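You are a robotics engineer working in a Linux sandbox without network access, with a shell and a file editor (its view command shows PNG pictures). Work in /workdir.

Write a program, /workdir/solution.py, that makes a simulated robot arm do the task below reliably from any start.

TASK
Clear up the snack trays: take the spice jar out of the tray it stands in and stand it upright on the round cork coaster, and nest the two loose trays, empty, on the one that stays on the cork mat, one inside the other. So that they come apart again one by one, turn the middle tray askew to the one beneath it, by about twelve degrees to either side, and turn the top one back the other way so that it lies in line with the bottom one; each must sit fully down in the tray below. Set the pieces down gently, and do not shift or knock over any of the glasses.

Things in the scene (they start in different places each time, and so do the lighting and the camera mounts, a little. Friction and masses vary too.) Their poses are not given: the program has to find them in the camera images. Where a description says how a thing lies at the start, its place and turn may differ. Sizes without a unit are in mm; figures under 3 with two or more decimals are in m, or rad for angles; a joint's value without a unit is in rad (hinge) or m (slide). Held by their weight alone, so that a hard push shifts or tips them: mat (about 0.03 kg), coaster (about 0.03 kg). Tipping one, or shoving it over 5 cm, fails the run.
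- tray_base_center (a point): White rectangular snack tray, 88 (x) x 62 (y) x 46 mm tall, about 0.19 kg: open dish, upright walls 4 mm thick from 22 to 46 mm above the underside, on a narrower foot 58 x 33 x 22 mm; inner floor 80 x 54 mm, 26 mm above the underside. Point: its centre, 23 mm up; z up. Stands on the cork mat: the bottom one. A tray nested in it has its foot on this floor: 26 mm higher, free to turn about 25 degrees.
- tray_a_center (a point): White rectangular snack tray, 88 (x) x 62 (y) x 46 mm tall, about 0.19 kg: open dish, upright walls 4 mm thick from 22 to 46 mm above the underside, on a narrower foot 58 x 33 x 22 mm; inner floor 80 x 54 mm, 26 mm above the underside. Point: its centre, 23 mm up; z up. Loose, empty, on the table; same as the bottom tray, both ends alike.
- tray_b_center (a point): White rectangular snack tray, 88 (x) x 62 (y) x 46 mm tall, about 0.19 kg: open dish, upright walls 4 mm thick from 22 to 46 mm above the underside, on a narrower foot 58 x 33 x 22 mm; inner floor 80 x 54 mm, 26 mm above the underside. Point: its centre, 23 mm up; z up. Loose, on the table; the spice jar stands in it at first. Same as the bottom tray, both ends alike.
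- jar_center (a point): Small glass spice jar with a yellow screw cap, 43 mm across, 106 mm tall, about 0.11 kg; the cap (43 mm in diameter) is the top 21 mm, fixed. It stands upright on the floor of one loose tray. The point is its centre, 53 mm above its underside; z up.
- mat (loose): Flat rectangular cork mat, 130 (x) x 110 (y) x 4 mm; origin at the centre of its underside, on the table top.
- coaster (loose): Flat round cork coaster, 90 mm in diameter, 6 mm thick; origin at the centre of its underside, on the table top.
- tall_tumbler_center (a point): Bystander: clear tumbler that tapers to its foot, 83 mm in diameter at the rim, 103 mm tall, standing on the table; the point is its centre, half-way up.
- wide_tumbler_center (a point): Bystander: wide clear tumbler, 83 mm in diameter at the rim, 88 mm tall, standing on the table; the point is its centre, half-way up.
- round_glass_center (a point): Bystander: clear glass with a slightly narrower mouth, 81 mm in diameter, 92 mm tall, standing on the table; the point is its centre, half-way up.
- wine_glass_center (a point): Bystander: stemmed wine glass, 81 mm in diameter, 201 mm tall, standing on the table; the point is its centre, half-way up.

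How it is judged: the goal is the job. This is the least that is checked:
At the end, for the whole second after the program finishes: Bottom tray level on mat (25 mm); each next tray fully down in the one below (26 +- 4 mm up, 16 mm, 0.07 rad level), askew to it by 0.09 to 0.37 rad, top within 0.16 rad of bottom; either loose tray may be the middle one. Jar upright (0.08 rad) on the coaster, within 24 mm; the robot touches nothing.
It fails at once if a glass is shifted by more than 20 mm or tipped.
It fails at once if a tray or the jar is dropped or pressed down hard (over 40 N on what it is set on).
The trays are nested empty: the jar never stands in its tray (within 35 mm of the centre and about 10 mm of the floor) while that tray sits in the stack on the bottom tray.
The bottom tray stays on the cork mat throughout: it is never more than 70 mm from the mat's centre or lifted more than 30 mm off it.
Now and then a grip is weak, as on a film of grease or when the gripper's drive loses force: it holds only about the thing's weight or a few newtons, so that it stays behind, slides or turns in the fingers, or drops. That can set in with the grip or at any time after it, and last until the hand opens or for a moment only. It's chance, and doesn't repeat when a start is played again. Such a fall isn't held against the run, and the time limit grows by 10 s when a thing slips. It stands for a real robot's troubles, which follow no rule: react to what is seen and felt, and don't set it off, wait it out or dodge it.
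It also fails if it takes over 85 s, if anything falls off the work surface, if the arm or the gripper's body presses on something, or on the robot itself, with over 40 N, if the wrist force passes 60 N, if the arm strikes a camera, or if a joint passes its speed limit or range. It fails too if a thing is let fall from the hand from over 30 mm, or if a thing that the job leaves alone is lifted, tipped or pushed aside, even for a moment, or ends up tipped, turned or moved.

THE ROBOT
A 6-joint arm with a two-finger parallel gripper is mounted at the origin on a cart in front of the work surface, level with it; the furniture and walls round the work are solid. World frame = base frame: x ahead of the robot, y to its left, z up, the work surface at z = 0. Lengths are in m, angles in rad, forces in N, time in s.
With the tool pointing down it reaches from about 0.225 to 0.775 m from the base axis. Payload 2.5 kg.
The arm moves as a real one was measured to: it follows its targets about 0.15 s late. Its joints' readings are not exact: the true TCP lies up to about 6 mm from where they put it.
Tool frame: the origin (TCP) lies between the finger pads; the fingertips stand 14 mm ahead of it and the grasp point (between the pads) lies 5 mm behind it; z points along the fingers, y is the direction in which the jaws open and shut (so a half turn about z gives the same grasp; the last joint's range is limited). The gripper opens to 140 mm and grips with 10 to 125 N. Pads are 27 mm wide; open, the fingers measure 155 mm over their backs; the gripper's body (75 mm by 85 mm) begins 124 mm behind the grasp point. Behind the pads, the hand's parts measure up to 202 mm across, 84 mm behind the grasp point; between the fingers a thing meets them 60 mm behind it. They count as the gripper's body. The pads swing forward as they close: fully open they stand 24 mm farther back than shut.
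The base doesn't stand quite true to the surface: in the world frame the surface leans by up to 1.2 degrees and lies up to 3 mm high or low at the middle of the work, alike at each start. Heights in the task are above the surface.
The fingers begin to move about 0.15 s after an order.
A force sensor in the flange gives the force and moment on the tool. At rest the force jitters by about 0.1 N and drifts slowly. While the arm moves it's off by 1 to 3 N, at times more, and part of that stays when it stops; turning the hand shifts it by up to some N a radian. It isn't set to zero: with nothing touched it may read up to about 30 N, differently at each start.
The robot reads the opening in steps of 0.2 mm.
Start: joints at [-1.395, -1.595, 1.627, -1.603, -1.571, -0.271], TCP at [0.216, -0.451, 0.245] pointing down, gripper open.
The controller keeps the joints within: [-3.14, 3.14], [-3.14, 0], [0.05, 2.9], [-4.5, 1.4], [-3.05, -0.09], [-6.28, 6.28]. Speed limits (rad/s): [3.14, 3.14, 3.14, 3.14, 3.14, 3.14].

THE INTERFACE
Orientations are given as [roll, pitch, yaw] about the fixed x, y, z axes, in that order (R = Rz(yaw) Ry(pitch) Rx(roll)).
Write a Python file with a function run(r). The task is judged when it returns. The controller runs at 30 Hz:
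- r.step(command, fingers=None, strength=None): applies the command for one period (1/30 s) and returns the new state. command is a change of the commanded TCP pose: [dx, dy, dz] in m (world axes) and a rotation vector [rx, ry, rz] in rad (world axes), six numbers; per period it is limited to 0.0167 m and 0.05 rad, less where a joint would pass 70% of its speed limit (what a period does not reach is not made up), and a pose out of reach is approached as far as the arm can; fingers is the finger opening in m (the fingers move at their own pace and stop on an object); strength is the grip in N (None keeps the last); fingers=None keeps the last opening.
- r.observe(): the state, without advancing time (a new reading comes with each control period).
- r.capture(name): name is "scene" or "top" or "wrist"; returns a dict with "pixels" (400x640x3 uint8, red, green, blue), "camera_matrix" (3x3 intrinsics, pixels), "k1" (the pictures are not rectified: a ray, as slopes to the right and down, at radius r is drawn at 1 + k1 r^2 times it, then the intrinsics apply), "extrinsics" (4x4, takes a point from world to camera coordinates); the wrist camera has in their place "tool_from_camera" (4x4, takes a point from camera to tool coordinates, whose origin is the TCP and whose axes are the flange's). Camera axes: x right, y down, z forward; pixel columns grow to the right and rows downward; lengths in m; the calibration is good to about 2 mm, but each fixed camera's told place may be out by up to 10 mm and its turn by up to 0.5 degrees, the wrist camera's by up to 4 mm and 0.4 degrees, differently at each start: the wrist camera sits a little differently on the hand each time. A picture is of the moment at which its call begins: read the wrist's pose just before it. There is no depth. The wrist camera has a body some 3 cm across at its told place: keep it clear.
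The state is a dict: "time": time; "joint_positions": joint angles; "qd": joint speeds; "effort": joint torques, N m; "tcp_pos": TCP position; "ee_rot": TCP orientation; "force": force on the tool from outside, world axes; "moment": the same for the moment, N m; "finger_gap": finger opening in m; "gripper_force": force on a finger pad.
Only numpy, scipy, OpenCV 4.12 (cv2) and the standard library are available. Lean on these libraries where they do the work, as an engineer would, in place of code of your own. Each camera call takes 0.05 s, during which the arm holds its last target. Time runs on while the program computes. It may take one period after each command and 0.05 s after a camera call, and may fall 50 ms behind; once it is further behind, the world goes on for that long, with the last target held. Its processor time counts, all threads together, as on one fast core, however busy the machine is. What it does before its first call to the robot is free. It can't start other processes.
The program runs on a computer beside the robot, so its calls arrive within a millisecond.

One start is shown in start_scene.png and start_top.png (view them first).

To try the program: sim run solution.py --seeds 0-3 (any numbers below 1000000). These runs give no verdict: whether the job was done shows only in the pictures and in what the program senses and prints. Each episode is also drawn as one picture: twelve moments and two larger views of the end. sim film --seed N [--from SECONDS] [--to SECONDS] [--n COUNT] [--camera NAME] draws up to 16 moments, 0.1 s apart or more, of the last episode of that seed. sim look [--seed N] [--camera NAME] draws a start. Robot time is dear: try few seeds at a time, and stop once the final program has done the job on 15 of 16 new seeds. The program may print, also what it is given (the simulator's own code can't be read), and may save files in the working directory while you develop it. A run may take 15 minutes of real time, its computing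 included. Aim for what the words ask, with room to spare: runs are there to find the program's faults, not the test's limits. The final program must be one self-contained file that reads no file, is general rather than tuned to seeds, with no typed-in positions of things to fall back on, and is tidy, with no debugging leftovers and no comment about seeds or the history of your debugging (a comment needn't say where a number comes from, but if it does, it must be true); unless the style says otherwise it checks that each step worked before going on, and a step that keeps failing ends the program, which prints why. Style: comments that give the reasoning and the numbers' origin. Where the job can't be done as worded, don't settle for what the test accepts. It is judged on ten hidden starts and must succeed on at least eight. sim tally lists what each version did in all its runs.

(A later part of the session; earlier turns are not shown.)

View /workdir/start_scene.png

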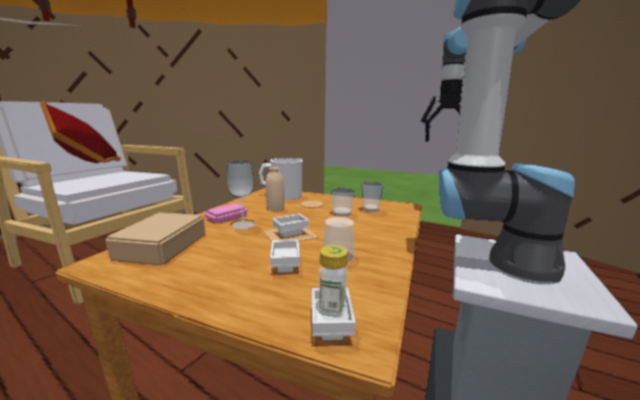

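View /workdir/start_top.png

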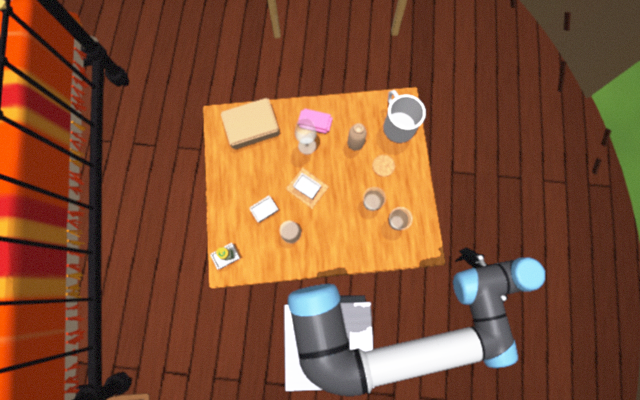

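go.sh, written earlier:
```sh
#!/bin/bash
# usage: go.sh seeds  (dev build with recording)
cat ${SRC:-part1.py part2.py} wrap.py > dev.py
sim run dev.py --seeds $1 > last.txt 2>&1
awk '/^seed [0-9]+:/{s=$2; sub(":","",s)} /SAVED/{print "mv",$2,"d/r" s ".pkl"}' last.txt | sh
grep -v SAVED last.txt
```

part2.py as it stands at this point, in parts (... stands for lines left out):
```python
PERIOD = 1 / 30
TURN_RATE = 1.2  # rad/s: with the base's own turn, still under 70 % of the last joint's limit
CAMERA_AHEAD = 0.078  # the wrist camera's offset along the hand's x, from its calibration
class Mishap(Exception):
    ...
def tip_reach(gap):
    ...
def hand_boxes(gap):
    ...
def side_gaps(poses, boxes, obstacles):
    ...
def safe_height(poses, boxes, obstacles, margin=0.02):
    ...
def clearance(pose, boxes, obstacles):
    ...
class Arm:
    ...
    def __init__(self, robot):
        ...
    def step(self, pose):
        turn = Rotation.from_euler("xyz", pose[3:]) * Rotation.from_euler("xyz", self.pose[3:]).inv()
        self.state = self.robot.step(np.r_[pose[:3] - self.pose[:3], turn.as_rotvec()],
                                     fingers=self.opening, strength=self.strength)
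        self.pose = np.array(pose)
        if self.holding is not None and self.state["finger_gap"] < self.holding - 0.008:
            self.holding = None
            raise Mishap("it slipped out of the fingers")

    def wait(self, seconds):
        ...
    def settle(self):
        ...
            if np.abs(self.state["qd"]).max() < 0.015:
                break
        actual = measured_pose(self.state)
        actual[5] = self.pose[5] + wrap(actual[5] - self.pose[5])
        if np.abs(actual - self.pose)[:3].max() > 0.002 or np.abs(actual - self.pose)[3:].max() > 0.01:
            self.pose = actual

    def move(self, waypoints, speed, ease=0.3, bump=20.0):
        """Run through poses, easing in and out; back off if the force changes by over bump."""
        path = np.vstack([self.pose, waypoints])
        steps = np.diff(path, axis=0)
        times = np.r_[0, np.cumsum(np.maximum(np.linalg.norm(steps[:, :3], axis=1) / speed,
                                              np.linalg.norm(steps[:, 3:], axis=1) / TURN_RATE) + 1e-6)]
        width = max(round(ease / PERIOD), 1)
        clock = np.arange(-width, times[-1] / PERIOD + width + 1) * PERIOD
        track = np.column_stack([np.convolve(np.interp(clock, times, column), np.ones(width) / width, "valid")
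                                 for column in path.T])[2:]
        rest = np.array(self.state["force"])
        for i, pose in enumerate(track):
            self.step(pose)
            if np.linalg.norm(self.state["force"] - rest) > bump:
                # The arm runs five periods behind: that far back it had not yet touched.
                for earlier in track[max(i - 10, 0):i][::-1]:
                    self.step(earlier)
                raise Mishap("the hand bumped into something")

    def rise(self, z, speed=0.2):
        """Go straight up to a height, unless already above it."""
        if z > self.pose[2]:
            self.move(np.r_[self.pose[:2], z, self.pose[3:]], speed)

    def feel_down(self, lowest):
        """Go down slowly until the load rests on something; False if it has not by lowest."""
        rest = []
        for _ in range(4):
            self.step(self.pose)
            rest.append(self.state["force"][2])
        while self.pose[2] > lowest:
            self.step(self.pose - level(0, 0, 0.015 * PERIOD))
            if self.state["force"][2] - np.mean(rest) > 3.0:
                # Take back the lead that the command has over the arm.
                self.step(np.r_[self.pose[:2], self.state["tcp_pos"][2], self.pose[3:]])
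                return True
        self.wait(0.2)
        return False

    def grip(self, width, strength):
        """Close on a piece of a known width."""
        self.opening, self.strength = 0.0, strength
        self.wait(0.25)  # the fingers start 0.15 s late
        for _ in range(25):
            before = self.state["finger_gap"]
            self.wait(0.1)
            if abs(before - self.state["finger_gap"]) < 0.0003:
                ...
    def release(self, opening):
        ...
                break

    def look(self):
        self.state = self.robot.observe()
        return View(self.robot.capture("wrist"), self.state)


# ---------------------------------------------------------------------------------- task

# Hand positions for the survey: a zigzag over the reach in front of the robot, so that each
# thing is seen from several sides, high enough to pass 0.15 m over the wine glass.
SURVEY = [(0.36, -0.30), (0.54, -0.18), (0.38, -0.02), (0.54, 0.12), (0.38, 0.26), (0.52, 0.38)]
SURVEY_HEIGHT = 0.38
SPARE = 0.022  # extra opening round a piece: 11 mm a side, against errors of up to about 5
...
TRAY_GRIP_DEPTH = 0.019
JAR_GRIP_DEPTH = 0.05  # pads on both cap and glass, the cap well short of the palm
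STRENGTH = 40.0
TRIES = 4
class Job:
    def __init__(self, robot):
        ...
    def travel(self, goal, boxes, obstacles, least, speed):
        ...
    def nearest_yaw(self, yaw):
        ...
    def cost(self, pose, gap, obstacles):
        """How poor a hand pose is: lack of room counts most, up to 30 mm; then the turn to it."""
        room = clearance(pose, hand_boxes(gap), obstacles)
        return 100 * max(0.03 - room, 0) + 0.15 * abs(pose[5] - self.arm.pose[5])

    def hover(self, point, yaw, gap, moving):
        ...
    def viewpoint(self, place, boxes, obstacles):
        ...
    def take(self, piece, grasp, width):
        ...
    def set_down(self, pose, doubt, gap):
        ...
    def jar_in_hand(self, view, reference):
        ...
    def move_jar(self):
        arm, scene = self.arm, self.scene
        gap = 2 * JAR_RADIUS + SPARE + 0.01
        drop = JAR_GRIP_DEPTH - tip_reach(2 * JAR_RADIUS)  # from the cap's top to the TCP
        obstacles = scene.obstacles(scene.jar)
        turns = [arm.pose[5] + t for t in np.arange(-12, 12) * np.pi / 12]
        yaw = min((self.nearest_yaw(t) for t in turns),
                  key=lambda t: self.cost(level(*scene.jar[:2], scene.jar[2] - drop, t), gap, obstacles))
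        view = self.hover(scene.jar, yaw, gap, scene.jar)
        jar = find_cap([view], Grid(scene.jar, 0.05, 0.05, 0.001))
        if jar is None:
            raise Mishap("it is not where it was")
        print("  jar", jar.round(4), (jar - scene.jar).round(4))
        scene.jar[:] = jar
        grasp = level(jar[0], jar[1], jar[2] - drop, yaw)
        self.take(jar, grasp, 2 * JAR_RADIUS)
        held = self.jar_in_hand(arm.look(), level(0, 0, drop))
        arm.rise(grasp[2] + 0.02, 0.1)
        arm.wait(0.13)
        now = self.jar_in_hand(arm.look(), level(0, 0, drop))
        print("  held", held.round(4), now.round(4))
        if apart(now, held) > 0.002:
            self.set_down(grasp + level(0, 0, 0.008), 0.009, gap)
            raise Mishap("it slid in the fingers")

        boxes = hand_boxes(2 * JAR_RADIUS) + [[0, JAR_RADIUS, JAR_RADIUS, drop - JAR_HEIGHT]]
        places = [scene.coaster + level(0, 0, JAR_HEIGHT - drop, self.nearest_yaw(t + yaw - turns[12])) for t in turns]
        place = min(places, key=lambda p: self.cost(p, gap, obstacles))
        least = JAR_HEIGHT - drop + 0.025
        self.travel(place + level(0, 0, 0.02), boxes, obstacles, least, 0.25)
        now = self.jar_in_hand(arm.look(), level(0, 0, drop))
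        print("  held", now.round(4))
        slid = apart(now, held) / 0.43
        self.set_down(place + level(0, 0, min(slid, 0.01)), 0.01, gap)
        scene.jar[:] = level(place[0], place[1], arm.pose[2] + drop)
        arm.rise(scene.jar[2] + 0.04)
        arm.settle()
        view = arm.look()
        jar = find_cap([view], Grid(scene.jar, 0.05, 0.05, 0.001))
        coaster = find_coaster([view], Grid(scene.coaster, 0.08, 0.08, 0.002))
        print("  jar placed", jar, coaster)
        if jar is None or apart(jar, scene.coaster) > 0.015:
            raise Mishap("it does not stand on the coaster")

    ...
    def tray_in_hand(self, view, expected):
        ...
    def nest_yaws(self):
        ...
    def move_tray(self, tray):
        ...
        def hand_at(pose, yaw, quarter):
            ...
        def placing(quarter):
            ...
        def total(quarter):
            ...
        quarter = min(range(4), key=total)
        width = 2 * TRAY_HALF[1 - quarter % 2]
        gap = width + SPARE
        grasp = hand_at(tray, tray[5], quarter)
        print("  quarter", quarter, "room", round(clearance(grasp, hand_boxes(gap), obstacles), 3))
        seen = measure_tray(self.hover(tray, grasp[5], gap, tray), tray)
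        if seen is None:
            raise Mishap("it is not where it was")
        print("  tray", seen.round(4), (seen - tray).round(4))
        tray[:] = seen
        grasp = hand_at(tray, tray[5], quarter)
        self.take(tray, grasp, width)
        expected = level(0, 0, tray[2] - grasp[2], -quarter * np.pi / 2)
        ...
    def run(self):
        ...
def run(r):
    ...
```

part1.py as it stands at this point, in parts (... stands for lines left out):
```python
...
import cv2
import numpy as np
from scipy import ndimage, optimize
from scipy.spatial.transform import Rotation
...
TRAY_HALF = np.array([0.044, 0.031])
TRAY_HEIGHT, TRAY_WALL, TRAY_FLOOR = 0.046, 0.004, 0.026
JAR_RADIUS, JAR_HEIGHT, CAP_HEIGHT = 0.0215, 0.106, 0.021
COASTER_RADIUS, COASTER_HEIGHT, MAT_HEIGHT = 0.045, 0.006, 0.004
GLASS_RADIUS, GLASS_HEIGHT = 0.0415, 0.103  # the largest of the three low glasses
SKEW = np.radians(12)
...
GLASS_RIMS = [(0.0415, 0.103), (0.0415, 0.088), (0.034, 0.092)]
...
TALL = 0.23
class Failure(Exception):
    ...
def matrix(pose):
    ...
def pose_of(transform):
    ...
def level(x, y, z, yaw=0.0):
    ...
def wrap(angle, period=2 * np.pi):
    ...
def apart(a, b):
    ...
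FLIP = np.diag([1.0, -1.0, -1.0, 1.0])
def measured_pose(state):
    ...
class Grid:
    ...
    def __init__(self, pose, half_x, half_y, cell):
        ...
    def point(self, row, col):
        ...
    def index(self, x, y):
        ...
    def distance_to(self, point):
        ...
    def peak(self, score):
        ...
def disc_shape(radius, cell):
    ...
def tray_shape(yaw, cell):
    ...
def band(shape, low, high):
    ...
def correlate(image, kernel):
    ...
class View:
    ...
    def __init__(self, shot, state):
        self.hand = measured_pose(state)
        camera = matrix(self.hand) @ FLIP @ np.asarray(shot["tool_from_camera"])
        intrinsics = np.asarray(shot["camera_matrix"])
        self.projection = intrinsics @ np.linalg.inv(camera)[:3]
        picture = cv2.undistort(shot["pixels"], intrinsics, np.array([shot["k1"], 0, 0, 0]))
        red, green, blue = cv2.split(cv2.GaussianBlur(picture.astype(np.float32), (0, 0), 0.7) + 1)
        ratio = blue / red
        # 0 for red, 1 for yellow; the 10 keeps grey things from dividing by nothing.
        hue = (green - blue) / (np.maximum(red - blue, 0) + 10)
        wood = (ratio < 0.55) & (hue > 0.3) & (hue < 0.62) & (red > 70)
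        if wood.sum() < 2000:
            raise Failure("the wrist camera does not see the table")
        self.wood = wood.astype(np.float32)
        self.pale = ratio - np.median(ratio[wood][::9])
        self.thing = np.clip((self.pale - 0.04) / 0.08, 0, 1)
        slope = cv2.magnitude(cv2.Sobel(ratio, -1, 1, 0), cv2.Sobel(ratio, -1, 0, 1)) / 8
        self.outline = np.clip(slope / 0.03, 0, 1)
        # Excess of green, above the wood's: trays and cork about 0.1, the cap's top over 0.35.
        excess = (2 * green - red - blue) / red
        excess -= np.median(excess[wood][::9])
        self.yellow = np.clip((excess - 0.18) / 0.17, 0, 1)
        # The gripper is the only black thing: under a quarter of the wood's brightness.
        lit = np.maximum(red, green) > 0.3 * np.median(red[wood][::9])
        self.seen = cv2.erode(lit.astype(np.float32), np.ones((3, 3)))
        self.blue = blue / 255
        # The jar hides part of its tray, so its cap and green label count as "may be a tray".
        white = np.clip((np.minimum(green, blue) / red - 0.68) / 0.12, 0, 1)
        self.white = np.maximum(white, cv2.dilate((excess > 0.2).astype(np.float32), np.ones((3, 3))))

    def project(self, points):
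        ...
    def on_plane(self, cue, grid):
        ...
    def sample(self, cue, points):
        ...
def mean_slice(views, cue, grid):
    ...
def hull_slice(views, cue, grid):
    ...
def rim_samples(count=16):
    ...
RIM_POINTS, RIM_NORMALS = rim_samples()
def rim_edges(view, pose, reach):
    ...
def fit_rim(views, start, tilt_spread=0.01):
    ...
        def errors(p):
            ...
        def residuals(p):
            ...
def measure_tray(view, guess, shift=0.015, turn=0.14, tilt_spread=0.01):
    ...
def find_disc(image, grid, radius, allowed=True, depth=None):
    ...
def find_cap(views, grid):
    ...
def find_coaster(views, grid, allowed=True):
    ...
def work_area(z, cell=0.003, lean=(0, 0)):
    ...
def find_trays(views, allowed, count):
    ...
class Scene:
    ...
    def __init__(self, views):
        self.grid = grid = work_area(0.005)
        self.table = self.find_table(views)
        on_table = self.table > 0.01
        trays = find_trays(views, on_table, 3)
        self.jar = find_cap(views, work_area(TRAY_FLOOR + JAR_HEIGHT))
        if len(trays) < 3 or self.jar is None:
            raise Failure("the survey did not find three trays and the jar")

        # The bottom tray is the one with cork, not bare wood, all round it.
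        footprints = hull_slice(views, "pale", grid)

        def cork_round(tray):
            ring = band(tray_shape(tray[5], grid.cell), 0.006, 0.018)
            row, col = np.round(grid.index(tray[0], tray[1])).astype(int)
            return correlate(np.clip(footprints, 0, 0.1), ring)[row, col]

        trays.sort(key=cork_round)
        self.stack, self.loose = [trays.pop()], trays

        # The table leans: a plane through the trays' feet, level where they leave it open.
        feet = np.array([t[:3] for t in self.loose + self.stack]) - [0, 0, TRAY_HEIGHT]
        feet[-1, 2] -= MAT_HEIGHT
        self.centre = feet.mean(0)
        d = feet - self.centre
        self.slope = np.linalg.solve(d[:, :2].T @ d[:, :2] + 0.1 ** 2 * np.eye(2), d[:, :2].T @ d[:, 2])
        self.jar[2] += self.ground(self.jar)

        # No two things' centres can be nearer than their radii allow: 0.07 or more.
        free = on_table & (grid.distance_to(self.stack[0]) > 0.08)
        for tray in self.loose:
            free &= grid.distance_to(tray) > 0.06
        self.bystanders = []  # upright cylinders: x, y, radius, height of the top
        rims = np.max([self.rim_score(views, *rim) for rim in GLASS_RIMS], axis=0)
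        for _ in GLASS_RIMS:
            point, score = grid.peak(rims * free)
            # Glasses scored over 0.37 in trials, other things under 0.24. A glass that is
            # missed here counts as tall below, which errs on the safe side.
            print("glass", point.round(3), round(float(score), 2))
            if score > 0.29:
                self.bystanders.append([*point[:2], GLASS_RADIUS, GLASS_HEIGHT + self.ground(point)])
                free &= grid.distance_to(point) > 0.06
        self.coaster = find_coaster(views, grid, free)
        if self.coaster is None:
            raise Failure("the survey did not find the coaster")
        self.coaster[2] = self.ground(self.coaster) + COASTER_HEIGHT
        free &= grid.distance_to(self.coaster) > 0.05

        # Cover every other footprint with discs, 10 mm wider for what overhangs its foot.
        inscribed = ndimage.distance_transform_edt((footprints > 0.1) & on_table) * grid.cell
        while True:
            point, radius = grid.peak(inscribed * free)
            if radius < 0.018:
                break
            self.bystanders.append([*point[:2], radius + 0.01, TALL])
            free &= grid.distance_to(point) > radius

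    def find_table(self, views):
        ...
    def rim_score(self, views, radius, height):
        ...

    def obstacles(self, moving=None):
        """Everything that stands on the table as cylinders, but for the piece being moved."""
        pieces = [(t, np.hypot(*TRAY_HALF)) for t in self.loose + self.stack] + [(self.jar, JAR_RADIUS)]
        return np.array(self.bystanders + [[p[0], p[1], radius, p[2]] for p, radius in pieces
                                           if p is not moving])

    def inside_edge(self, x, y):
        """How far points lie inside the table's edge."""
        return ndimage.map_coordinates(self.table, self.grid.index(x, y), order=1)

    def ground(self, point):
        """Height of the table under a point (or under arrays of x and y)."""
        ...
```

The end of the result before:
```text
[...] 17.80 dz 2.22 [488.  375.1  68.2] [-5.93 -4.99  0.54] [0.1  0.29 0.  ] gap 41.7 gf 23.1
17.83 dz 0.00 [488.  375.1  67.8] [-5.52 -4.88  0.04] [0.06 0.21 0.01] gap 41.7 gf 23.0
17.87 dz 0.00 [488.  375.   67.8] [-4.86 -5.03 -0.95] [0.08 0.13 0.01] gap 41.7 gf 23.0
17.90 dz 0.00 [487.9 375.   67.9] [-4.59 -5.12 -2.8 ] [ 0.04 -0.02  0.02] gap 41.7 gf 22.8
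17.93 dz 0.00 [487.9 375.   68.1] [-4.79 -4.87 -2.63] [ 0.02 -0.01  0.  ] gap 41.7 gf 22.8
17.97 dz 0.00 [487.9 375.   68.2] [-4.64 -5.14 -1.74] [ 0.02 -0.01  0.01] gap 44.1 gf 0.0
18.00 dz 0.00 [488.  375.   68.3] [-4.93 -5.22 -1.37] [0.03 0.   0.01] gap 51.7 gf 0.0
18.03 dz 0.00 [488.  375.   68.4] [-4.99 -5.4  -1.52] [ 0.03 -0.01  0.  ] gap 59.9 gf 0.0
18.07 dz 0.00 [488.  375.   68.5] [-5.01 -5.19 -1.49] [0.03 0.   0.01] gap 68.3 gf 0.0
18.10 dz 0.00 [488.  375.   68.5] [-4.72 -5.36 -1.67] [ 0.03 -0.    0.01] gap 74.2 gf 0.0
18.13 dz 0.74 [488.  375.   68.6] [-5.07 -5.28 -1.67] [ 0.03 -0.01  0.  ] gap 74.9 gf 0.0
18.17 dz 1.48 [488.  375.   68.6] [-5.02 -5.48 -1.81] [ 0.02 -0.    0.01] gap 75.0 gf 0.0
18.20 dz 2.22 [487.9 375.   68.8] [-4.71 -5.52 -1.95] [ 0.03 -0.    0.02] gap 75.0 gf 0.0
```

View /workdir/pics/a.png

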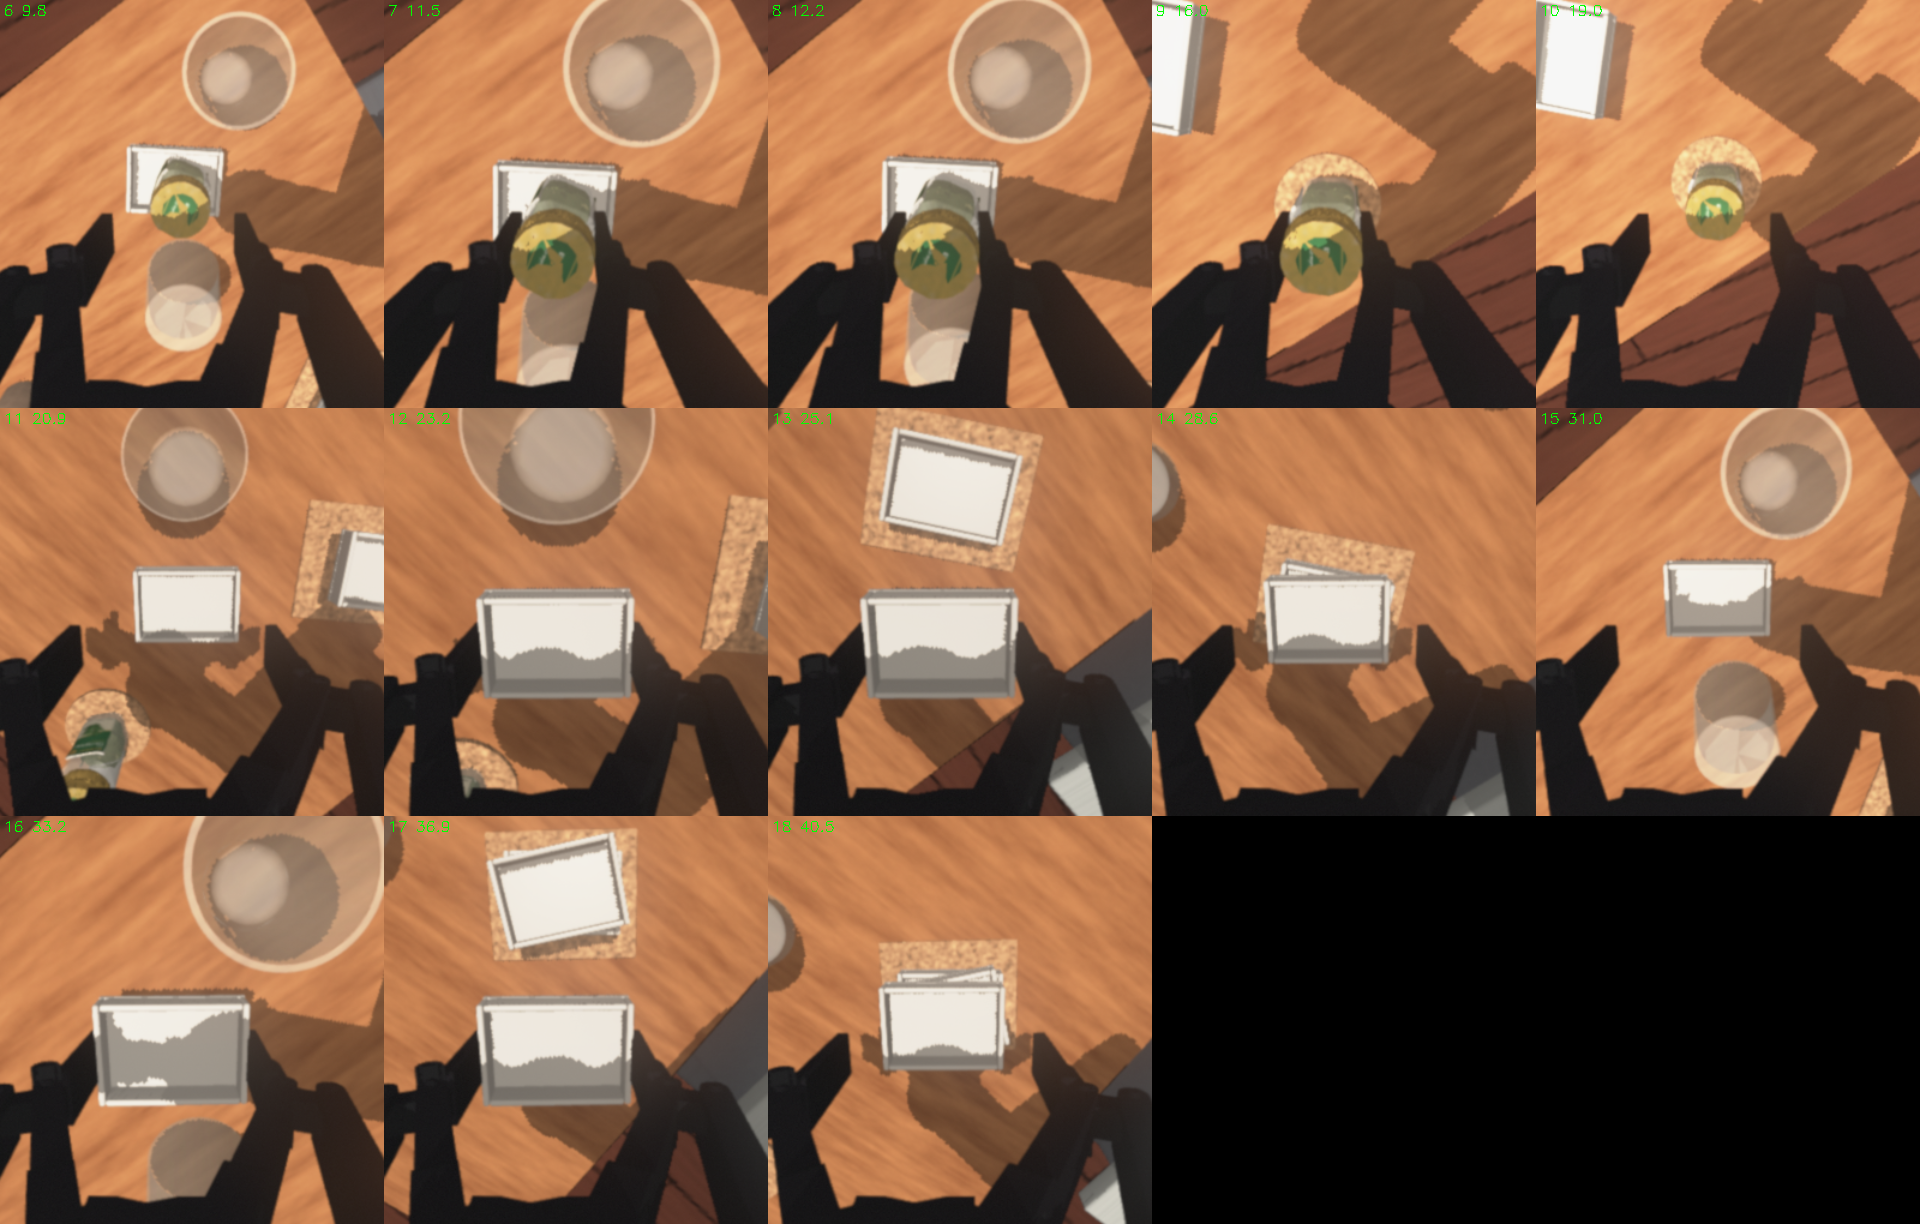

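```bash
cd /workdir; python3 - <<'E'
s=open('part2.py').read()
s=s[:s.index("# ---------------------------------------------------------------------------------- task")]
s=s.replace('''        if self.holding is not None and self.state["finger_gap"] < self.holding - 0.008:
            self.holding = None
''','''        if self.holding is not None and self.state["finger_gap"] < self.holding - 0.008:
            self.holding, self.opening = None, self.state["finger_gap"]
''')
s=s.replace('''    def move(self, waypoints, speed, ease=0.3, bump=20.0):
        """Run through poses, easing in and out; back off if the force changes by over bump."""''',
'''    def move(self, waypoints, speed, ease=0.3, bump=15.0, watch=None):
        """Run through poses, easing in and out; back off if the force changes by over bump.

        watch is called about three times a second on the way.
        """''')
s=s.replace('''                raise Mishap("the hand bumped into something")
''','''                raise Mishap("the hand bumped into something")
            if watch and i % 9 == 8:
                watch()
''')
a=s.index("    def feel_down"); b=s.index("    def grip(")
s=s[:a]+'''    def feel_down(self, lowest):
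        """Go down until the load rests on something, or to the lowest height.

        Contact is stiff: a tray set down at 15 mm/s pressed with 28 N before the arm had
        stopped, hence 5 mm/s. At that speed the force reading wanders by under 1 N.
        """
        rest = []
        for _ in range(4):
            self.step(self.pose)
            rest.append(self.state["force"][2])
        while self.pose[2] > lowest:
            self.step(self.pose - level(0, 0, 0.005 * PERIOD))
            if self.state["force"][2] - np.mean(rest) > 2.5:
                # Take back the lead that the command has over the arm.
                self.step(np.r_[self.pose[:2], self.state["tcp_pos"][2], self.pose[3:]])
                return True

'''+s[b:]
open('part2.py','w').write(s)
E
cat > part3.py <<'E'
# ---------------------------------------------------------------------------------- task

# Hand positions for the survey: a zigzag over the reach in front of the robot, so that each
# thing is seen from several sides, high enough to pass 0.15 m over the wine glass.
SURVEY = [(0.36, -0.30), (0.54, -0.18), (0.38, -0.02), (0.54, 0.12), (0.38, 0.26), (0.52, 0.38)]
SURVEY_HEIGHT = 0.38
HOVER = 0.135  # TCP height that keeps the empty fingertips 20 mm above the low glasses
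SPARE = 0.024  # extra opening round a piece: 12 mm a side, against errors of up to about 5
STRENGTH = 45.0
TRIES = 4


class Load:
    """A piece in the hand. held is its pose in the hand's frame, kept up to date by sight."""

    def __init__(self, piece, half_x, width, height, depth, yaw=0.0):
        self.piece, self.half_x, self.width, self.height = piece, half_x, width, height
        self.opening = width + SPARE
        self.held = level(0, 0, depth - tip_reach(width), yaw)
        self.gripped = self.held.copy()

    def boxes(self):
        return hand_boxes(self.width) + [[0, self.half_x, self.width / 2, self.held[2] - self.height]]

    def hand_for(self, pose):
        """The hand's pose that puts the piece at a pose."""
        hand = pose_of(matrix(pose) @ np.linalg.inv(matrix(self.held)))
        hand[5] = pose[5] - self.held[5] + wrap(hand[5] - pose[5] + self.held[5])
        return hand

    def slid(self):
        return abs(self.gripped[2] - self.held[2])


class JarLoad(Load):
    # Fingertips 50 mm down: the pads lie on both cap and glass, the cap well short of the palm.
    def __init__(self, piece):
        super().__init__(piece, JAR_RADIUS, 2 * JAR_RADIUS, JAR_HEIGHT, 0.05)
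        self.first_seen = None

    def sight(self, view):
        """Update held from a picture; False if the piece is not to be seen in the hand."""
        hand = matrix(view.hand)
        cap = find_cap([view], Grid(pose_of(hand @ matrix(self.gripped)), 0.05, 0.035, 0.0007))
        if cap is None:
            return False
        cap, eye = (np.linalg.solve(hand, np.r_[p[:3], 1])[:3] for p in (cap, view.eye))
        if self.first_seen is None:
            self.first_seen = cap
        # Where the line of sight to the cap meets the axis along which the jar can slide.
        self.held[2] = eye[2] + (cap[2] - eye[2]) * (self.first_seen[0] - eye[0]) / (cap[0] - eye[0])
        return True


class TrayLoad(Load):
    """A tray gripped across (quarter 0 or 2) or along its length (quarter 1 or 3)."""

    # A nested tray's rim is 26 mm above the one below: fingertips 19 mm down clear that by 7.
    def __init__(self, piece, quarter):
        super().__init__(piece, TRAY_HALF[quarter % 2], 2 * TRAY_HALF[1 - quarter % 2],
                         TRAY_HEIGHT, 0.019, -quarter * np.pi / 2)

    def sight(self, view):
        """Update held from a picture; False if the piece is not to be seen in the hand."""
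        hand = matrix(view.hand)
        tray = measure_tray(view, pose_of(hand @ matrix(self.held)), 0.01, 0, tilt_spread=0.1)
        if tray is None:
            return False
        held = pose_of(np.linalg.inv(hand) @ matrix(tray))
        held[5] = self.held[5] + wrap(held[5] - self.held[5])
        self.dbg = held - self.gripped
        held[3:5] *= abs(held[3:5]) > 0.06  # a level tray measures up to about 0.04 off
        self.held = held
        return True


class Job:
    def __init__(self, robot):
        self.arm = Arm(robot)
        self.load = None
        self.scene = Scene(self.survey([level(x, y, SURVEY_HEIGHT, -np.pi / 2) for x, y in SURVEY]))

    # ---- getting about

    def survey(self, poses):
        views = []
        for pose in poses:
            self.arm.move(pose, 0.4, ease=0.25)
            self.arm.wait(0.23)
            views.append(self.arm.look())
        return views

    def travel(self, goal, boxes, obstacles, least, speed, watch=None):
        """Go to a pose, round things rather than over them, with the TCP least above the table."""
        start = self.arm.pose
        u = np.linspace(0, 1, 40)[:, None]
        sideways = np.array([start[1] - goal[1], goal[0] - start[0], 0, 0, 0, 0])
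        # Candidates: cubic curves, bowed to either side in their first and second half.
        bows = np.linspace(-0.8, 0.8, 11) if apart(start, goal) > 0.12 else [0.0]
        paths = np.array([start + u * (goal - start) + 3 * u * (1 - u) * (a * (1 - u) + b * u) * sideways
                          for a in bows for b in bows])
        x, y = paths[..., 0], paths[..., 1]
        base = self.scene.ground((x, y)) + least
        floor = np.maximum(safe_height(paths, boxes, obstacles), base)
        run = np.c_[np.zeros(len(paths)), np.cumsum(np.hypot(np.diff(x), np.diff(y)), axis=1)]
        # Ramp up so as to be at full height 15 mm early, as the arm rounds off corners.
        away = np.maximum(abs(run[:, :, None] - run[:, None, :]) - 0.015, 0)
        paths[..., 2] = (floor[:, None, :] - 1.5 * away).max(2)
        # Short, low, well over the table, and within the arm's reach (0.225 to 0.775).
        reach = np.hypot(x, y)
        cost = (run[:, -1] + 8 * (paths[..., 2] - base).mean(1)
                + 20 * np.maximum(0.07 - self.scene.inside_edge(x, y), 0).mean(1)
                + 100 * (np.maximum(0.3 - reach, 0) + np.maximum(reach - 0.74, 0)).mean(1))
        path, run = paths[cost.argmin()], run[cost.argmin()]
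        # Leave the start's height and meet the goal's on a slope.
        path[:, 2] = np.maximum.reduce([path[:, 2], start[2] - run, goal[2] - (run[-1] - run)])
        self.arm.rise(path[0, 2] - 0.005, min(speed, 0.2), watch)
        self.arm.move(np.vstack([path, goal]), speed, watch=watch)

    def nearest(self, pose):
        """The same pose by the least turn that keeps the last joint well within its range."""
        yaw = self.arm.pose[5] + wrap(pose[5] - self.arm.pose[5])
        return np.r_[pose[:5], wrap(yaw) if abs(yaw) > 4.5 else yaw]

    def cost(self, pose, opening, obstacles):
        """How poor a hand pose is: lack of room counts most, up to 30 mm; then the turn to it."""
        room = clearance(pose, hand_boxes(opening), obstacles)
        return 100 * max(0.03 - room, 0) + 0.15 * abs(self.nearest(pose)[5] - self.arm.pose[5])

    def roomiest(self, load, point, obstacles):
        """The best of the hand poses that have a piece at a point, turned any way."""
        poses = [load.hand_for(level(*point[:3], yaw)) for yaw in np.arange(24) * np.pi / 12]
        return self.nearest(min(poses, key=lambda p: self.cost(p, load.opening, obstacles)))

    # ---- the steps of a move

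    def hover(self, load, grasp):
        """Take the open hand above a grasp and look down."""
        boxes = hand_boxes(load.opening)
        pose = self.nearest(level(grasp[0], grasp[1], 0, grasp[5]))
        pose[2] = max(load.piece[2] + 0.04, self.scene.ground(pose) + HOVER,
                      safe_height(pose, boxes, self.scene.obstacles(), margin=0.008))
        self.arm.opening = load.opening
        self.travel(pose, boxes, self.scene.obstacles(), HOVER, 0.35)
        self.arm.settle()
        return self.arm.look()

    def pick_up(self, load, grasp):
        """Come down on a piece from above it, grip it, and see that it comes along."""
        arm, grasp = self.arm, self.nearest(grasp)
        arm.move(np.r_[grasp[:2], arm.pose[2] - 0.005, grasp[3:]], 0.1, ease=0.2)
        arm.move(grasp + level(0, 0, 0.01), 0.1, bump=8.0)
        arm.move(grasp, 0.04, ease=0.15, bump=8.0)
        arm.wait(0.1)
        arm.grip(load.width, STRENGTH)
        self.load = load
        load.sight(arm.look())
        print("  gripped", load.held - load.gripped, getattr(load, "dbg", ""))
        load.gripped = load.held.copy()
        arm.rise(grasp[2] + 0.01, 0.05)
        arm.wait(0.2)
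        if not load.sight(arm.look()) or load.slid() > 0.004:
            print("  lifted", load.held - load.gripped)
            self.set_down(grasp + level(0, 0, 0.005), 0.005)
            raise Mishap("it did not come up with the hand")

    def watch(self):
        seen = self.load.sight(self.arm.look())
        self.trace.append(round((self.load.held[2] - self.load.gripped[2]) * 1000, 1) if seen else None)
        if not seen:
            raise Mishap("it is no longer to be seen in the hand")
        if self.load.slid() > 0.008:
            raise Mishap("it is sliding in the fingers")

    def carry(self, goal, watched=True):
        """Take the load to a hand pose, its underside 25 mm or more above the table."""
        boxes = self.load.boxes()
        self.trace = []
        try:
            self.travel(goal, boxes, self.scene.obstacles(self.load.piece), 0.025 - boxes[-1][3], 0.2,
                    self.watch if watched else None)
        finally:
            print("  carry", *self.trace)

    def set_down(self, pose, doubt):
        """Lower the hand to within doubt of a pose, go on by feel, let go and rise clear."""
        arm, load = self.arm, self.load
        arm.holding = None
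        if arm.pose[2] > pose[2] + doubt + 0.008:
            arm.move(pose + level(0, 0, doubt + 0.008), 0.08, ease=0.2, bump=8.0)
        arm.move(pose + level(0, 0, doubt), 0.025, ease=0.15, bump=8.0)
        arm.wait(0.17)
        touched = arm.feel_down(pose[2] - doubt)
        print("  set down", touched, round((arm.pose[2] - pose[2]) * 1000, 1))
        arm.release(load.opening)
        self.load = None
        load.piece[:] = pose_of(matrix(arm.pose) @ matrix(load.held)) * [1, 1, 1, 0, 0, 1]
        arm.rise(load.piece[2] + 0.04, 0.15)
        arm.settle()

    # ---- the jar

    def move_jar(self):
        scene = self.scene
        load, obstacles = JarLoad(scene.jar), scene.obstacles(scene.jar)
        grasp = self.roomiest(load, scene.jar, obstacles)
        jar = find_cap([self.hover(load, grasp)], Grid(scene.jar, 0.05, 0.05, 0.001))
        if jar is None:
            raise Mishap("it is not where it was")
        print("  jar", jar - scene.jar, "room", round(clearance(grasp, hand_boxes(load.opening), obstacles), 3))
        scene.jar[:] = jar
        self.pick_up(load, load.hand_for(level(*jar[:3], grasp[5])))

        place = self.roomiest(load, scene.coaster + level(0, 0, JAR_HEIGHT), obstacles)
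        self.carry(place + level(0, 0, 0.02))
        self.arm.settle()
        view = self.arm.look()
        load.sight(view)
        # The jar hides the near side of the coaster; the rest of its outline is enough.
        seen = find_coaster([view], Grid(scene.coaster, 0.08, 0.08, 0.002))
        print("  coaster", seen if seen is None else seen - scene.coaster)
        self.set_down(load.hand_for(scene.coaster + level(0, 0, JAR_HEIGHT, place[5])), 0.009)

        view = self.arm.look()
        jar = find_cap([view], Grid(scene.jar, 0.05, 0.05, 0.001))
        coaster = find_coaster([view], Grid(scene.coaster, 0.08, 0.08, 0.002))
        if coaster is not None:
            scene.coaster[:] = coaster
        if jar is None or apart(jar, scene.coaster) > 0.015:
            raise Mishap("it does not stand in the middle of the coaster")
        scene.jar[:] = jar
        print(f"The jar stands {apart(jar, scene.coaster) * 1000:.0f} mm from the coaster's centre.")

    # ---- the trays

    def viewpoint(self, load, place, obstacles):
        """Cost and pose of a stop short of the placing pose, where the load hides no target."""
        options = []
        for side in (0, -0.05, 0.05):
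            pose = np.r_[(matrix(place) @ [-0.095, side, 0.04, 1])[:3], place[3:]]
            pose[2] = max(pose[2], safe_height(pose, load.boxes(), obstacles))
            off_table = max(0.06 - self.scene.inside_edge(pose[:1], pose[1:2])[0], 0)
            out_of_reach = max(np.hypot(*pose[:2]) - 0.75, 0.28 - np.hypot(*pose[:2]), 0)
            options.append((10 * (pose[2] - place[2]) + 2 * abs(side) + 20 * off_table + 100 * out_of_reach, pose))
        return min(options, key=lambda option: option[0])

    def plan_nesting(self, load):
        """Cost, turn against the bottom tray and viewpoint of the best way to nest a load."""
        stack, obstacles = self.scene.stack, self.scene.obstacles(load.piece)
        beside = obstacles[apart(obstacles.T, stack[0]) > 0.03]
        options = []
        for skew in (SKEW, -SKEW) if len(stack) == 1 else (0.0,):
            for turn in (skew, skew + np.pi):
                place = self.nearest(load.hand_for(self.seat(turn)))
                cost, viewpoint = self.viewpoint(load, place, obstacles)
                options.append((cost + self.cost(place, load.opening, beside), turn, viewpoint))
        return min(options, key=lambda option: option[0])

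    def seat(self, turn):
        """The pose of the next tray in the stack, turned against the bottom one."""
        below = self.scene.stack[-1]
        return level(below[0], below[1], below[2] + TRAY_FLOOR, self.scene.stack[0][5] + turn)

    def move_tray(self, tray):
        scene = self.scene
        obstacles = scene.obstacles(tray)

        def total_cost(load):
            return self.cost(load.hand_for(tray), load.opening, obstacles) + self.plan_nesting(load)[0]

        load = min((TrayLoad(tray, quarter) for quarter in range(4)), key=total_cost)
        seen = measure_tray(self.hover(load, load.hand_for(tray)), tray)
        if seen is None:
            raise Mishap("it is not where it was")
        print("  tray", seen - tray, "width", load.width, "room", round(clearance(load.hand_for(tray), hand_boxes(load.opening), obstacles), 3))
        tray[:] = seen * [1, 1, 1, 0, 0, 1]
        self.pick_up(load, load.hand_for(tray))

        _, turn, viewpoint = self.plan_nesting(load)
        self.carry(viewpoint)
        self.arm.settle()
        view = self.arm.look()
        below = measure_tray(view, scene.stack[-1])
        if below is None or not load.sight(view):
            raise Mishap("it and the stack are not both to be seen")
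        print("  below", below - scene.stack[-1], "held", load.dbg, "view z", round(viewpoint[2], 3))
        scene.stack[-1][:] = below * [1, 1, 1, 0, 0, 1]
        self.carry(self.nearest(load.hand_for(self.seat(turn))) + level(0, 0, 0.036))
        self.arm.wait(0.1)
        self.watch()
        self.set_down(self.nearest(load.hand_for(self.seat(turn))), 0.004)

        seat = self.seat(turn)
        seen = measure_tray(self.arm.look(), seat, tilt_spread=0.1)
        print("  placed", seen if seen is None else seen - seat)
        # A foot left on the rim would stand 20 mm high and lean by 0.3 or more.
        if (seen is None or abs(seen[2] - seat[2]) > 0.005 or np.hypot(*seen[3:5]) > 0.12
                or abs(wrap(seen[5] - seat[5])) > 0.06 or apart(seen, seat) > 0.01):
            raise Mishap("it does not sit as it should")
        tray[:] = seen * [1, 1, 1, 0, 0, 1]
        print(f"A tray is nested {(tray[2] - below[2]) * 1000:.0f} mm above the one below, turned "
              f"{np.degrees(wrap(tray[5] - scene.stack[0][5], np.pi)):.1f} degrees from the bottom one.")
        scene.loose = [t for t in scene.loose if t is not tray]
        scene.stack.append(tray)

    # ---- when something goes wrong

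    def park(self):
        """Stand the load on the nearest free part of the table, to grip it afresh."""
        load, scene = self.load, self.scene
        self.arm.settle()
        load.sight(self.arm.look())
        spot = scene.free_spot(self.arm.pose, load.piece)
        spot[2] += load.height
        place = self.roomiest(load, spot, scene.obstacles(load.piece))
        self.carry(place + level(0, 0, 0.025), watched=False)
        self.arm.wait(0.1)
        load.sight(self.arm.look())
        self.set_down(load.hand_for(level(*spot[:3], place[5] + load.held[5])), 0.009)

    def look_round(self):
        """Three views from above, round the place where the hand is."""
        arm = self.arm
        here = arm.pose.copy()
        arm.rise(0.27)
        arm.opening = 0.14
        poses = []
        for x, y in ((-0.08, -0.08), (0.02, 0.0), (-0.08, 0.08)):
            point = (matrix(level(*here[:3], here[5])) @ [x, y, 0, 1])[:2]
            point *= np.clip(np.hypot(*point), 0.3, 0.7) / np.hypot(*point)
            poses.append(level(*point, 0.29, here[5]))
        return self.survey(poses)

    def find_again(self, piece):
        views = self.look_round()
        scene = self.scene
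        if piece is scene.jar:
            found = find_cap(views, work_area(scene.ground(self.arm.pose) + JAR_HEIGHT + 0.013))
        else:
            allowed = scene.table > 0
            for other in scene.loose + scene.stack:
                if other is not piece:
                    allowed &= scene.grid.distance_to(other) > 0.05
            found = (find_trays(views, allowed, 1) or [None])[0]
        print("  found", found)
        if found is None:
            raise Failure("lost")
        piece[:] = found

    def persist(self, name, piece, move):
        """Make a move, and after a mishap find the piece again and start over."""
        for _ in range(TRIES):
            try:
                return move()
            except Mishap as why:
                print(f"{name}: {why}.")
            if self.arm.holding is not None:
                try:
                    self.park()
                except Mishap as why:
                    print(f"{name}: {why}.")
            self.load = None
            self.find_again(piece)
        raise Failure(f"{name} was not in place after {TRIES} tries")

    def run(self):
        self.persist("The jar", self.scene.jar, self.move_jar)
        while self.scene.loose:
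            tray = min(self.scene.loose, key=lambda t: apart(t, self.arm.pose))
            self.persist("A tray", tray, lambda: self.move_tray(tray))


def run(r):
    try:
        Job(r).run()
        print("Done.")
    except (Failure, Mishap) as why:
        print(f"Stopped: {why}.")
E
python3 - <<'E'
s=open('/workdir/part2.py').read()
s=s.replace("def rise(self, z, speed=0.2):","def rise(self, z, speed=0.2, watch=None):").replace("z, self.pose[3:]], speed)\n\n    def feel","z, self.pose[3:]], speed, watch=watch)\n\n    def feel")
open('/workdir/part2.py','w').write(s)
s=open('/workdir/part1.py').read()
s=s.replace("        intrinsics = np.asarray","        self.eye = camera[:3, 3]\n        intrinsics = np.asarray")
s=s.replace('''    def inside_edge(''','''    def free_spot(self, near, moving):
        """The nearest point of bare table with room for a piece and the hand round it."""
        grid = self.grid
        room = np.minimum(self.table, grid.distance_to(self.coaster) - COASTER_RADIUS + 0.02)
        room = np.minimum(room, grid.distance_to(self.stack[0]) - 0.06)  # off the mat
        for x, y, radius, _ in self.obstacles(moving):
            room = np.minimum(room, grid.distance_to((x, y)) - radius)
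        room[grid.distance_to((0, 0)) > 0.7] = 0
        point, _ = grid.peak(10 * np.minimum(room, 0.08) - grid.distance_to(near))
        return level(point[0], point[1], self.ground(point))

    def inside_edge(''')
s=s.replace('''            print("glass", point.round(3), round(float(score), 2))\n''','''            self.dbg = getattr(self, "dbg", []) + [round(float(score), 2)]\n''')
s=s.replace("        self.coaster = find_coaster(views, grid, free)","        print('glasses', self.dbg, self.slope)\n        self.coaster = find_coaster(views, grid, free)")
open('/workdir/part1.py','w').write(s)
E
sed -i 's/part1.py part2.py/part1.py part2.py part3.py/' go.sh; ./go.sh 14-17
```

```text
seed 14: ran (45.76 s, 0.62 s of it while the program computed)
  peaks (forces smoothed over 0.04 s; joint_speed as a share of its limit): {'wrist_N': 10.25, 'joint_speed': 0.47}
  printed:
    7.1 glasses [0.56, 0.47, 0.43] [-0.0098 -0.0069]
    10.0   jar [-0.002  0.     0.     0.     0.     0.   ] room 0.103
    12.1   gripped [0. 0. 0. 0. 0. 0.] 
    15.2   carry -0.0 -0.0 -0.0 -0.0 -0.0 -0.0
    15.3   coaster None
    17.6   set down True 3.6
    19.0 The jar stands 5 mm from the coaster's centre.
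    20.5   tray [-0.0014 -0.0011  0.0065 -0.0025  0.0013 -0.0003] width 0.062 room 0.095
    22.9   gripped [-0.0002 -0.001  -0.0026 -0.     -0.     -0.0006] [-0.0002 -0.001  -0.0026 -0.0314 -0.0046 -0.0006]
    27.4   carry 0.0 -0.0 0.1 0.1 0.2 0.4 0.6 0.9 1.0 1.8
    27.7   below [-0.0059 -0.0057  0.0058 -0.0006 -0.0005 -0.0012] held [ 0.0014 -0.      0.0017 -0.0261 -0.0211  0.0013] view z 0.107
    28.6   carry 0.9 1.3
    30.7   set down True 1.1
    31.9   placed [-0.0005  0.0015  0.0016  0.0155  0.0418 -0.0042]
    31.9 A tray is nested 28 mm above the one below, turned -12.2 degrees from the bottom one.
    33.8   tray [-0.0018 -0.0067  0.0074 -0.0004 -0.0072 -0.0084] width 0.062 room 0.031
    36.2   gripped [-0.0015 -0.0009 -0.0049 -0.     -0.     -0.0016] [-0.0015 -0.0009 -0.0049 -0.0065 -0.0032 -0.0016]
    39.5   carry -0.1 0.1 0.1 -0.1 0.5 0.3 1.2
    39.8   below [-0.0001  0.0005 -0.0009 -0.0012  0.0001  0.0062] held [ 0.0026 -0.0001  0.0014 -0.0063 -0.0768  0.003 ] view z 0.143
    40.8   carry 1.4 -0.2
    43.2   set down True -0.2
    44.4   placed [ 0.0005  0.0012  0.0013 -0.0122  0.0437 -0.0046]
    44.4 A tray is nested 27 mm above the one below, turned -0.3 degrees from the bottom one.
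    44.4 Done.
seed 15: ran (44.54 s, 0.41 s of it while the program computed)
  peaks (forces smoothed over 0.04 s; joint_speed as a share of its limit): {'wrist_N': 12.03, 'joint_speed': 0.46}
  printed:
    7.0 glasses [0.71, 0.52, 0.47] [ 0.0054 -0.0232]
    8.5   jar [0.    0.001 0.    0.    0.    0.   ] room 0.211
    10.6   gripped [0. 0. 0. 0. 0. 0.] 
    13.6   carry 0.0 0.0 -1.6 -1.6 -1.6 -1.6
    13.8   coaster [-0.002 -0.002  0.     0.     0.     0.   ]
    16.9   set down True -0.6
    18.3 The jar stands 3 mm from the coaster's centre.
    19.4   tray [-0.0007 -0.0037  0.0028  0.0019  0.0023  0.0083] width 0.088 room 0.069
    21.9   gripped [ 0.0011  0.0035 -0.0003  0.      0.     -0.0001] [ 0.0011  0.0035 -0.0003  0.016   0.0156 -0.0001]
    24.6   carry -0.2 -0.2 0.0 -0.2 -0.1
    24.9   below [-0.0016 -0.0044  0.003   0.0009  0.0008 -0.0062] held [0.0002 0.0001 0.     0.0096 0.019  0.001 ] view z 0.101
    25.8   carry -0.1 -0.1
    27.9   set down True 1.6
    29.1   placed [ 0.0001  0.0007  0.0019  0.0109  0.0172 -0.0037]
    29.1 A tray is nested 28 mm above the one below, turned 11.8 degrees from the bottom one.
    31.2   tray [-0.0055 -0.0086  0.0027 -0.002  -0.0004  0.0047] width 0.062 room 0.028
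    33.6   gripped [ 0.0016  0.0034 -0.0003 -0.      0.     -0.0007] [ 0.0016  0.0034 -0.0003 -0.0259  0.0029 -0.0007]
    38.8   carry -0.1 0.0 0.2 -0.1 -0.3 -0.2 -0.3 -0.4 -0.3 -0.2 -0.0 -0.2
    39.0   below [-0.0035  0.0047  0.0006  0.0015 -0.0001  0.0015] held [-0.0001  0.0001  0.     -0.0273  0.0055 -0.0004] view z 0.136
    39.9   carry -0.0 0.2
    42.1   set down True 1.2
    43.2   placed [-0.0012  0.002  -0.0006 -0.0009  0.0241 -0.0038]
    43.2 A tray is nested 25 mm above the one below, turned -0.2 degrees from the bottom one.
    43.2 Done.
seed 16: ran (28.73 s, 0.45 s of it while the program computed)
  peaks (forces smoothed over 0.04 s; joint_speed as a share of its limit): {'wrist_N': 6.42, 'joint_speed': 0.44}
  printed:
    7.0 glasses [0.66, 0.54, 0.5] [-0.0004 -0.0168]
    10.0   jar [-0.003 -0.003  0.     0.     0.     0.   ] room 0.039
    12.1   gripped [0. 0. 0. 0. 0. 0.] 
    18.5   carry -1.5 -1.5 0.0 0.0 -1.5 0.0 0.0 0.0 -1.5 -1.5 -1.5 -1.5 -3.1 -1.5 0.0
    18.8   coaster [0.    0.002 0.    0.    0.    0.   ]
    22.4   set down True -3.5
    23.8 The jar: it does not stand in the middle of the coaster.
    27.4   found None
    27.4 Stopped: lost.
seed 17: ran (60.28 s, 0.51 s of it while the program computed)
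  peaks (forces smoothed over 0.04 s; joint_speed as a share of its limit): {'wrist_N': 7.15, 'joint_speed': 0.44}
  printed:
    7.1 glasses [0.51, 0.51, 0.5] [ 0.0013 -0.0199]
    10.1   jar [0.006 0.005 0.    0.    0.    0.   ] room 0.068
    12.3   gripped [0. 0. 0. 0. 0. 0.] 
    13.1   lifted [0. 0. 0. 0. 0. 0.]
    15.6   set down None -5.2
    16.9 The jar: it did not come up with the hand.
    20.3   found [ 0.479  -0.369   0.1254  0.      0.      0.    ]
    21.4   jar [0.004 0.008 0.    0.    0.    0.   ] room 0.055
    23.6   gripped [0. 0. 0. 0. 0. 0.] 
    25.2   carry 0.0 None
    25.2 The jar: it is no longer to be seen in the hand.
    26.5   carry
    31.4   set down None -9.2
    36.3   found [ 0.356  -0.36    0.1249  0.      0.      0.    ]
    37.4   jar [-0.004 -0.003  0.     0.     0.     0.   ] room 0.135
    39.5   gripped [0. 0. 0. 0. 0. 0.] 
    40.3   lifted [0. 0. 0. 0. 0. 0.]
    42.8   set down None -5.2
    44.1 The jar: it did not come up with the hand.
    47.6   found [ 0.353  -0.36    0.1252  0.      0.      0.    ]
    48.7   jar [ 0.004 -0.002  0.     0.     0.     0.   ] room 0.137
    50.9   gripped [0. 0. 0. 0. 0. 0.] 
    51.6   lifted [0. 0. 0. 0. 0. 0.]
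    54.1   set down None -5.2
    55.5 The jar: it did not come up with the hand.
    58.9   found [ 0.356  -0.36    0.1252  0.      0.      0.    ]
    58.9 Stopped: The jar was not in place after 4 tries.
seed 14 drawn, picture: /workdir/pics/film_12_14.png
seed 15 drawn, picture: /workdir/pics/film_12_15.png
seed 16 drawn, picture: /workdir/pics/film_12_16.png
seed 17 drawn, picture: /workdir/pics/film_12_17.png
4 run
```

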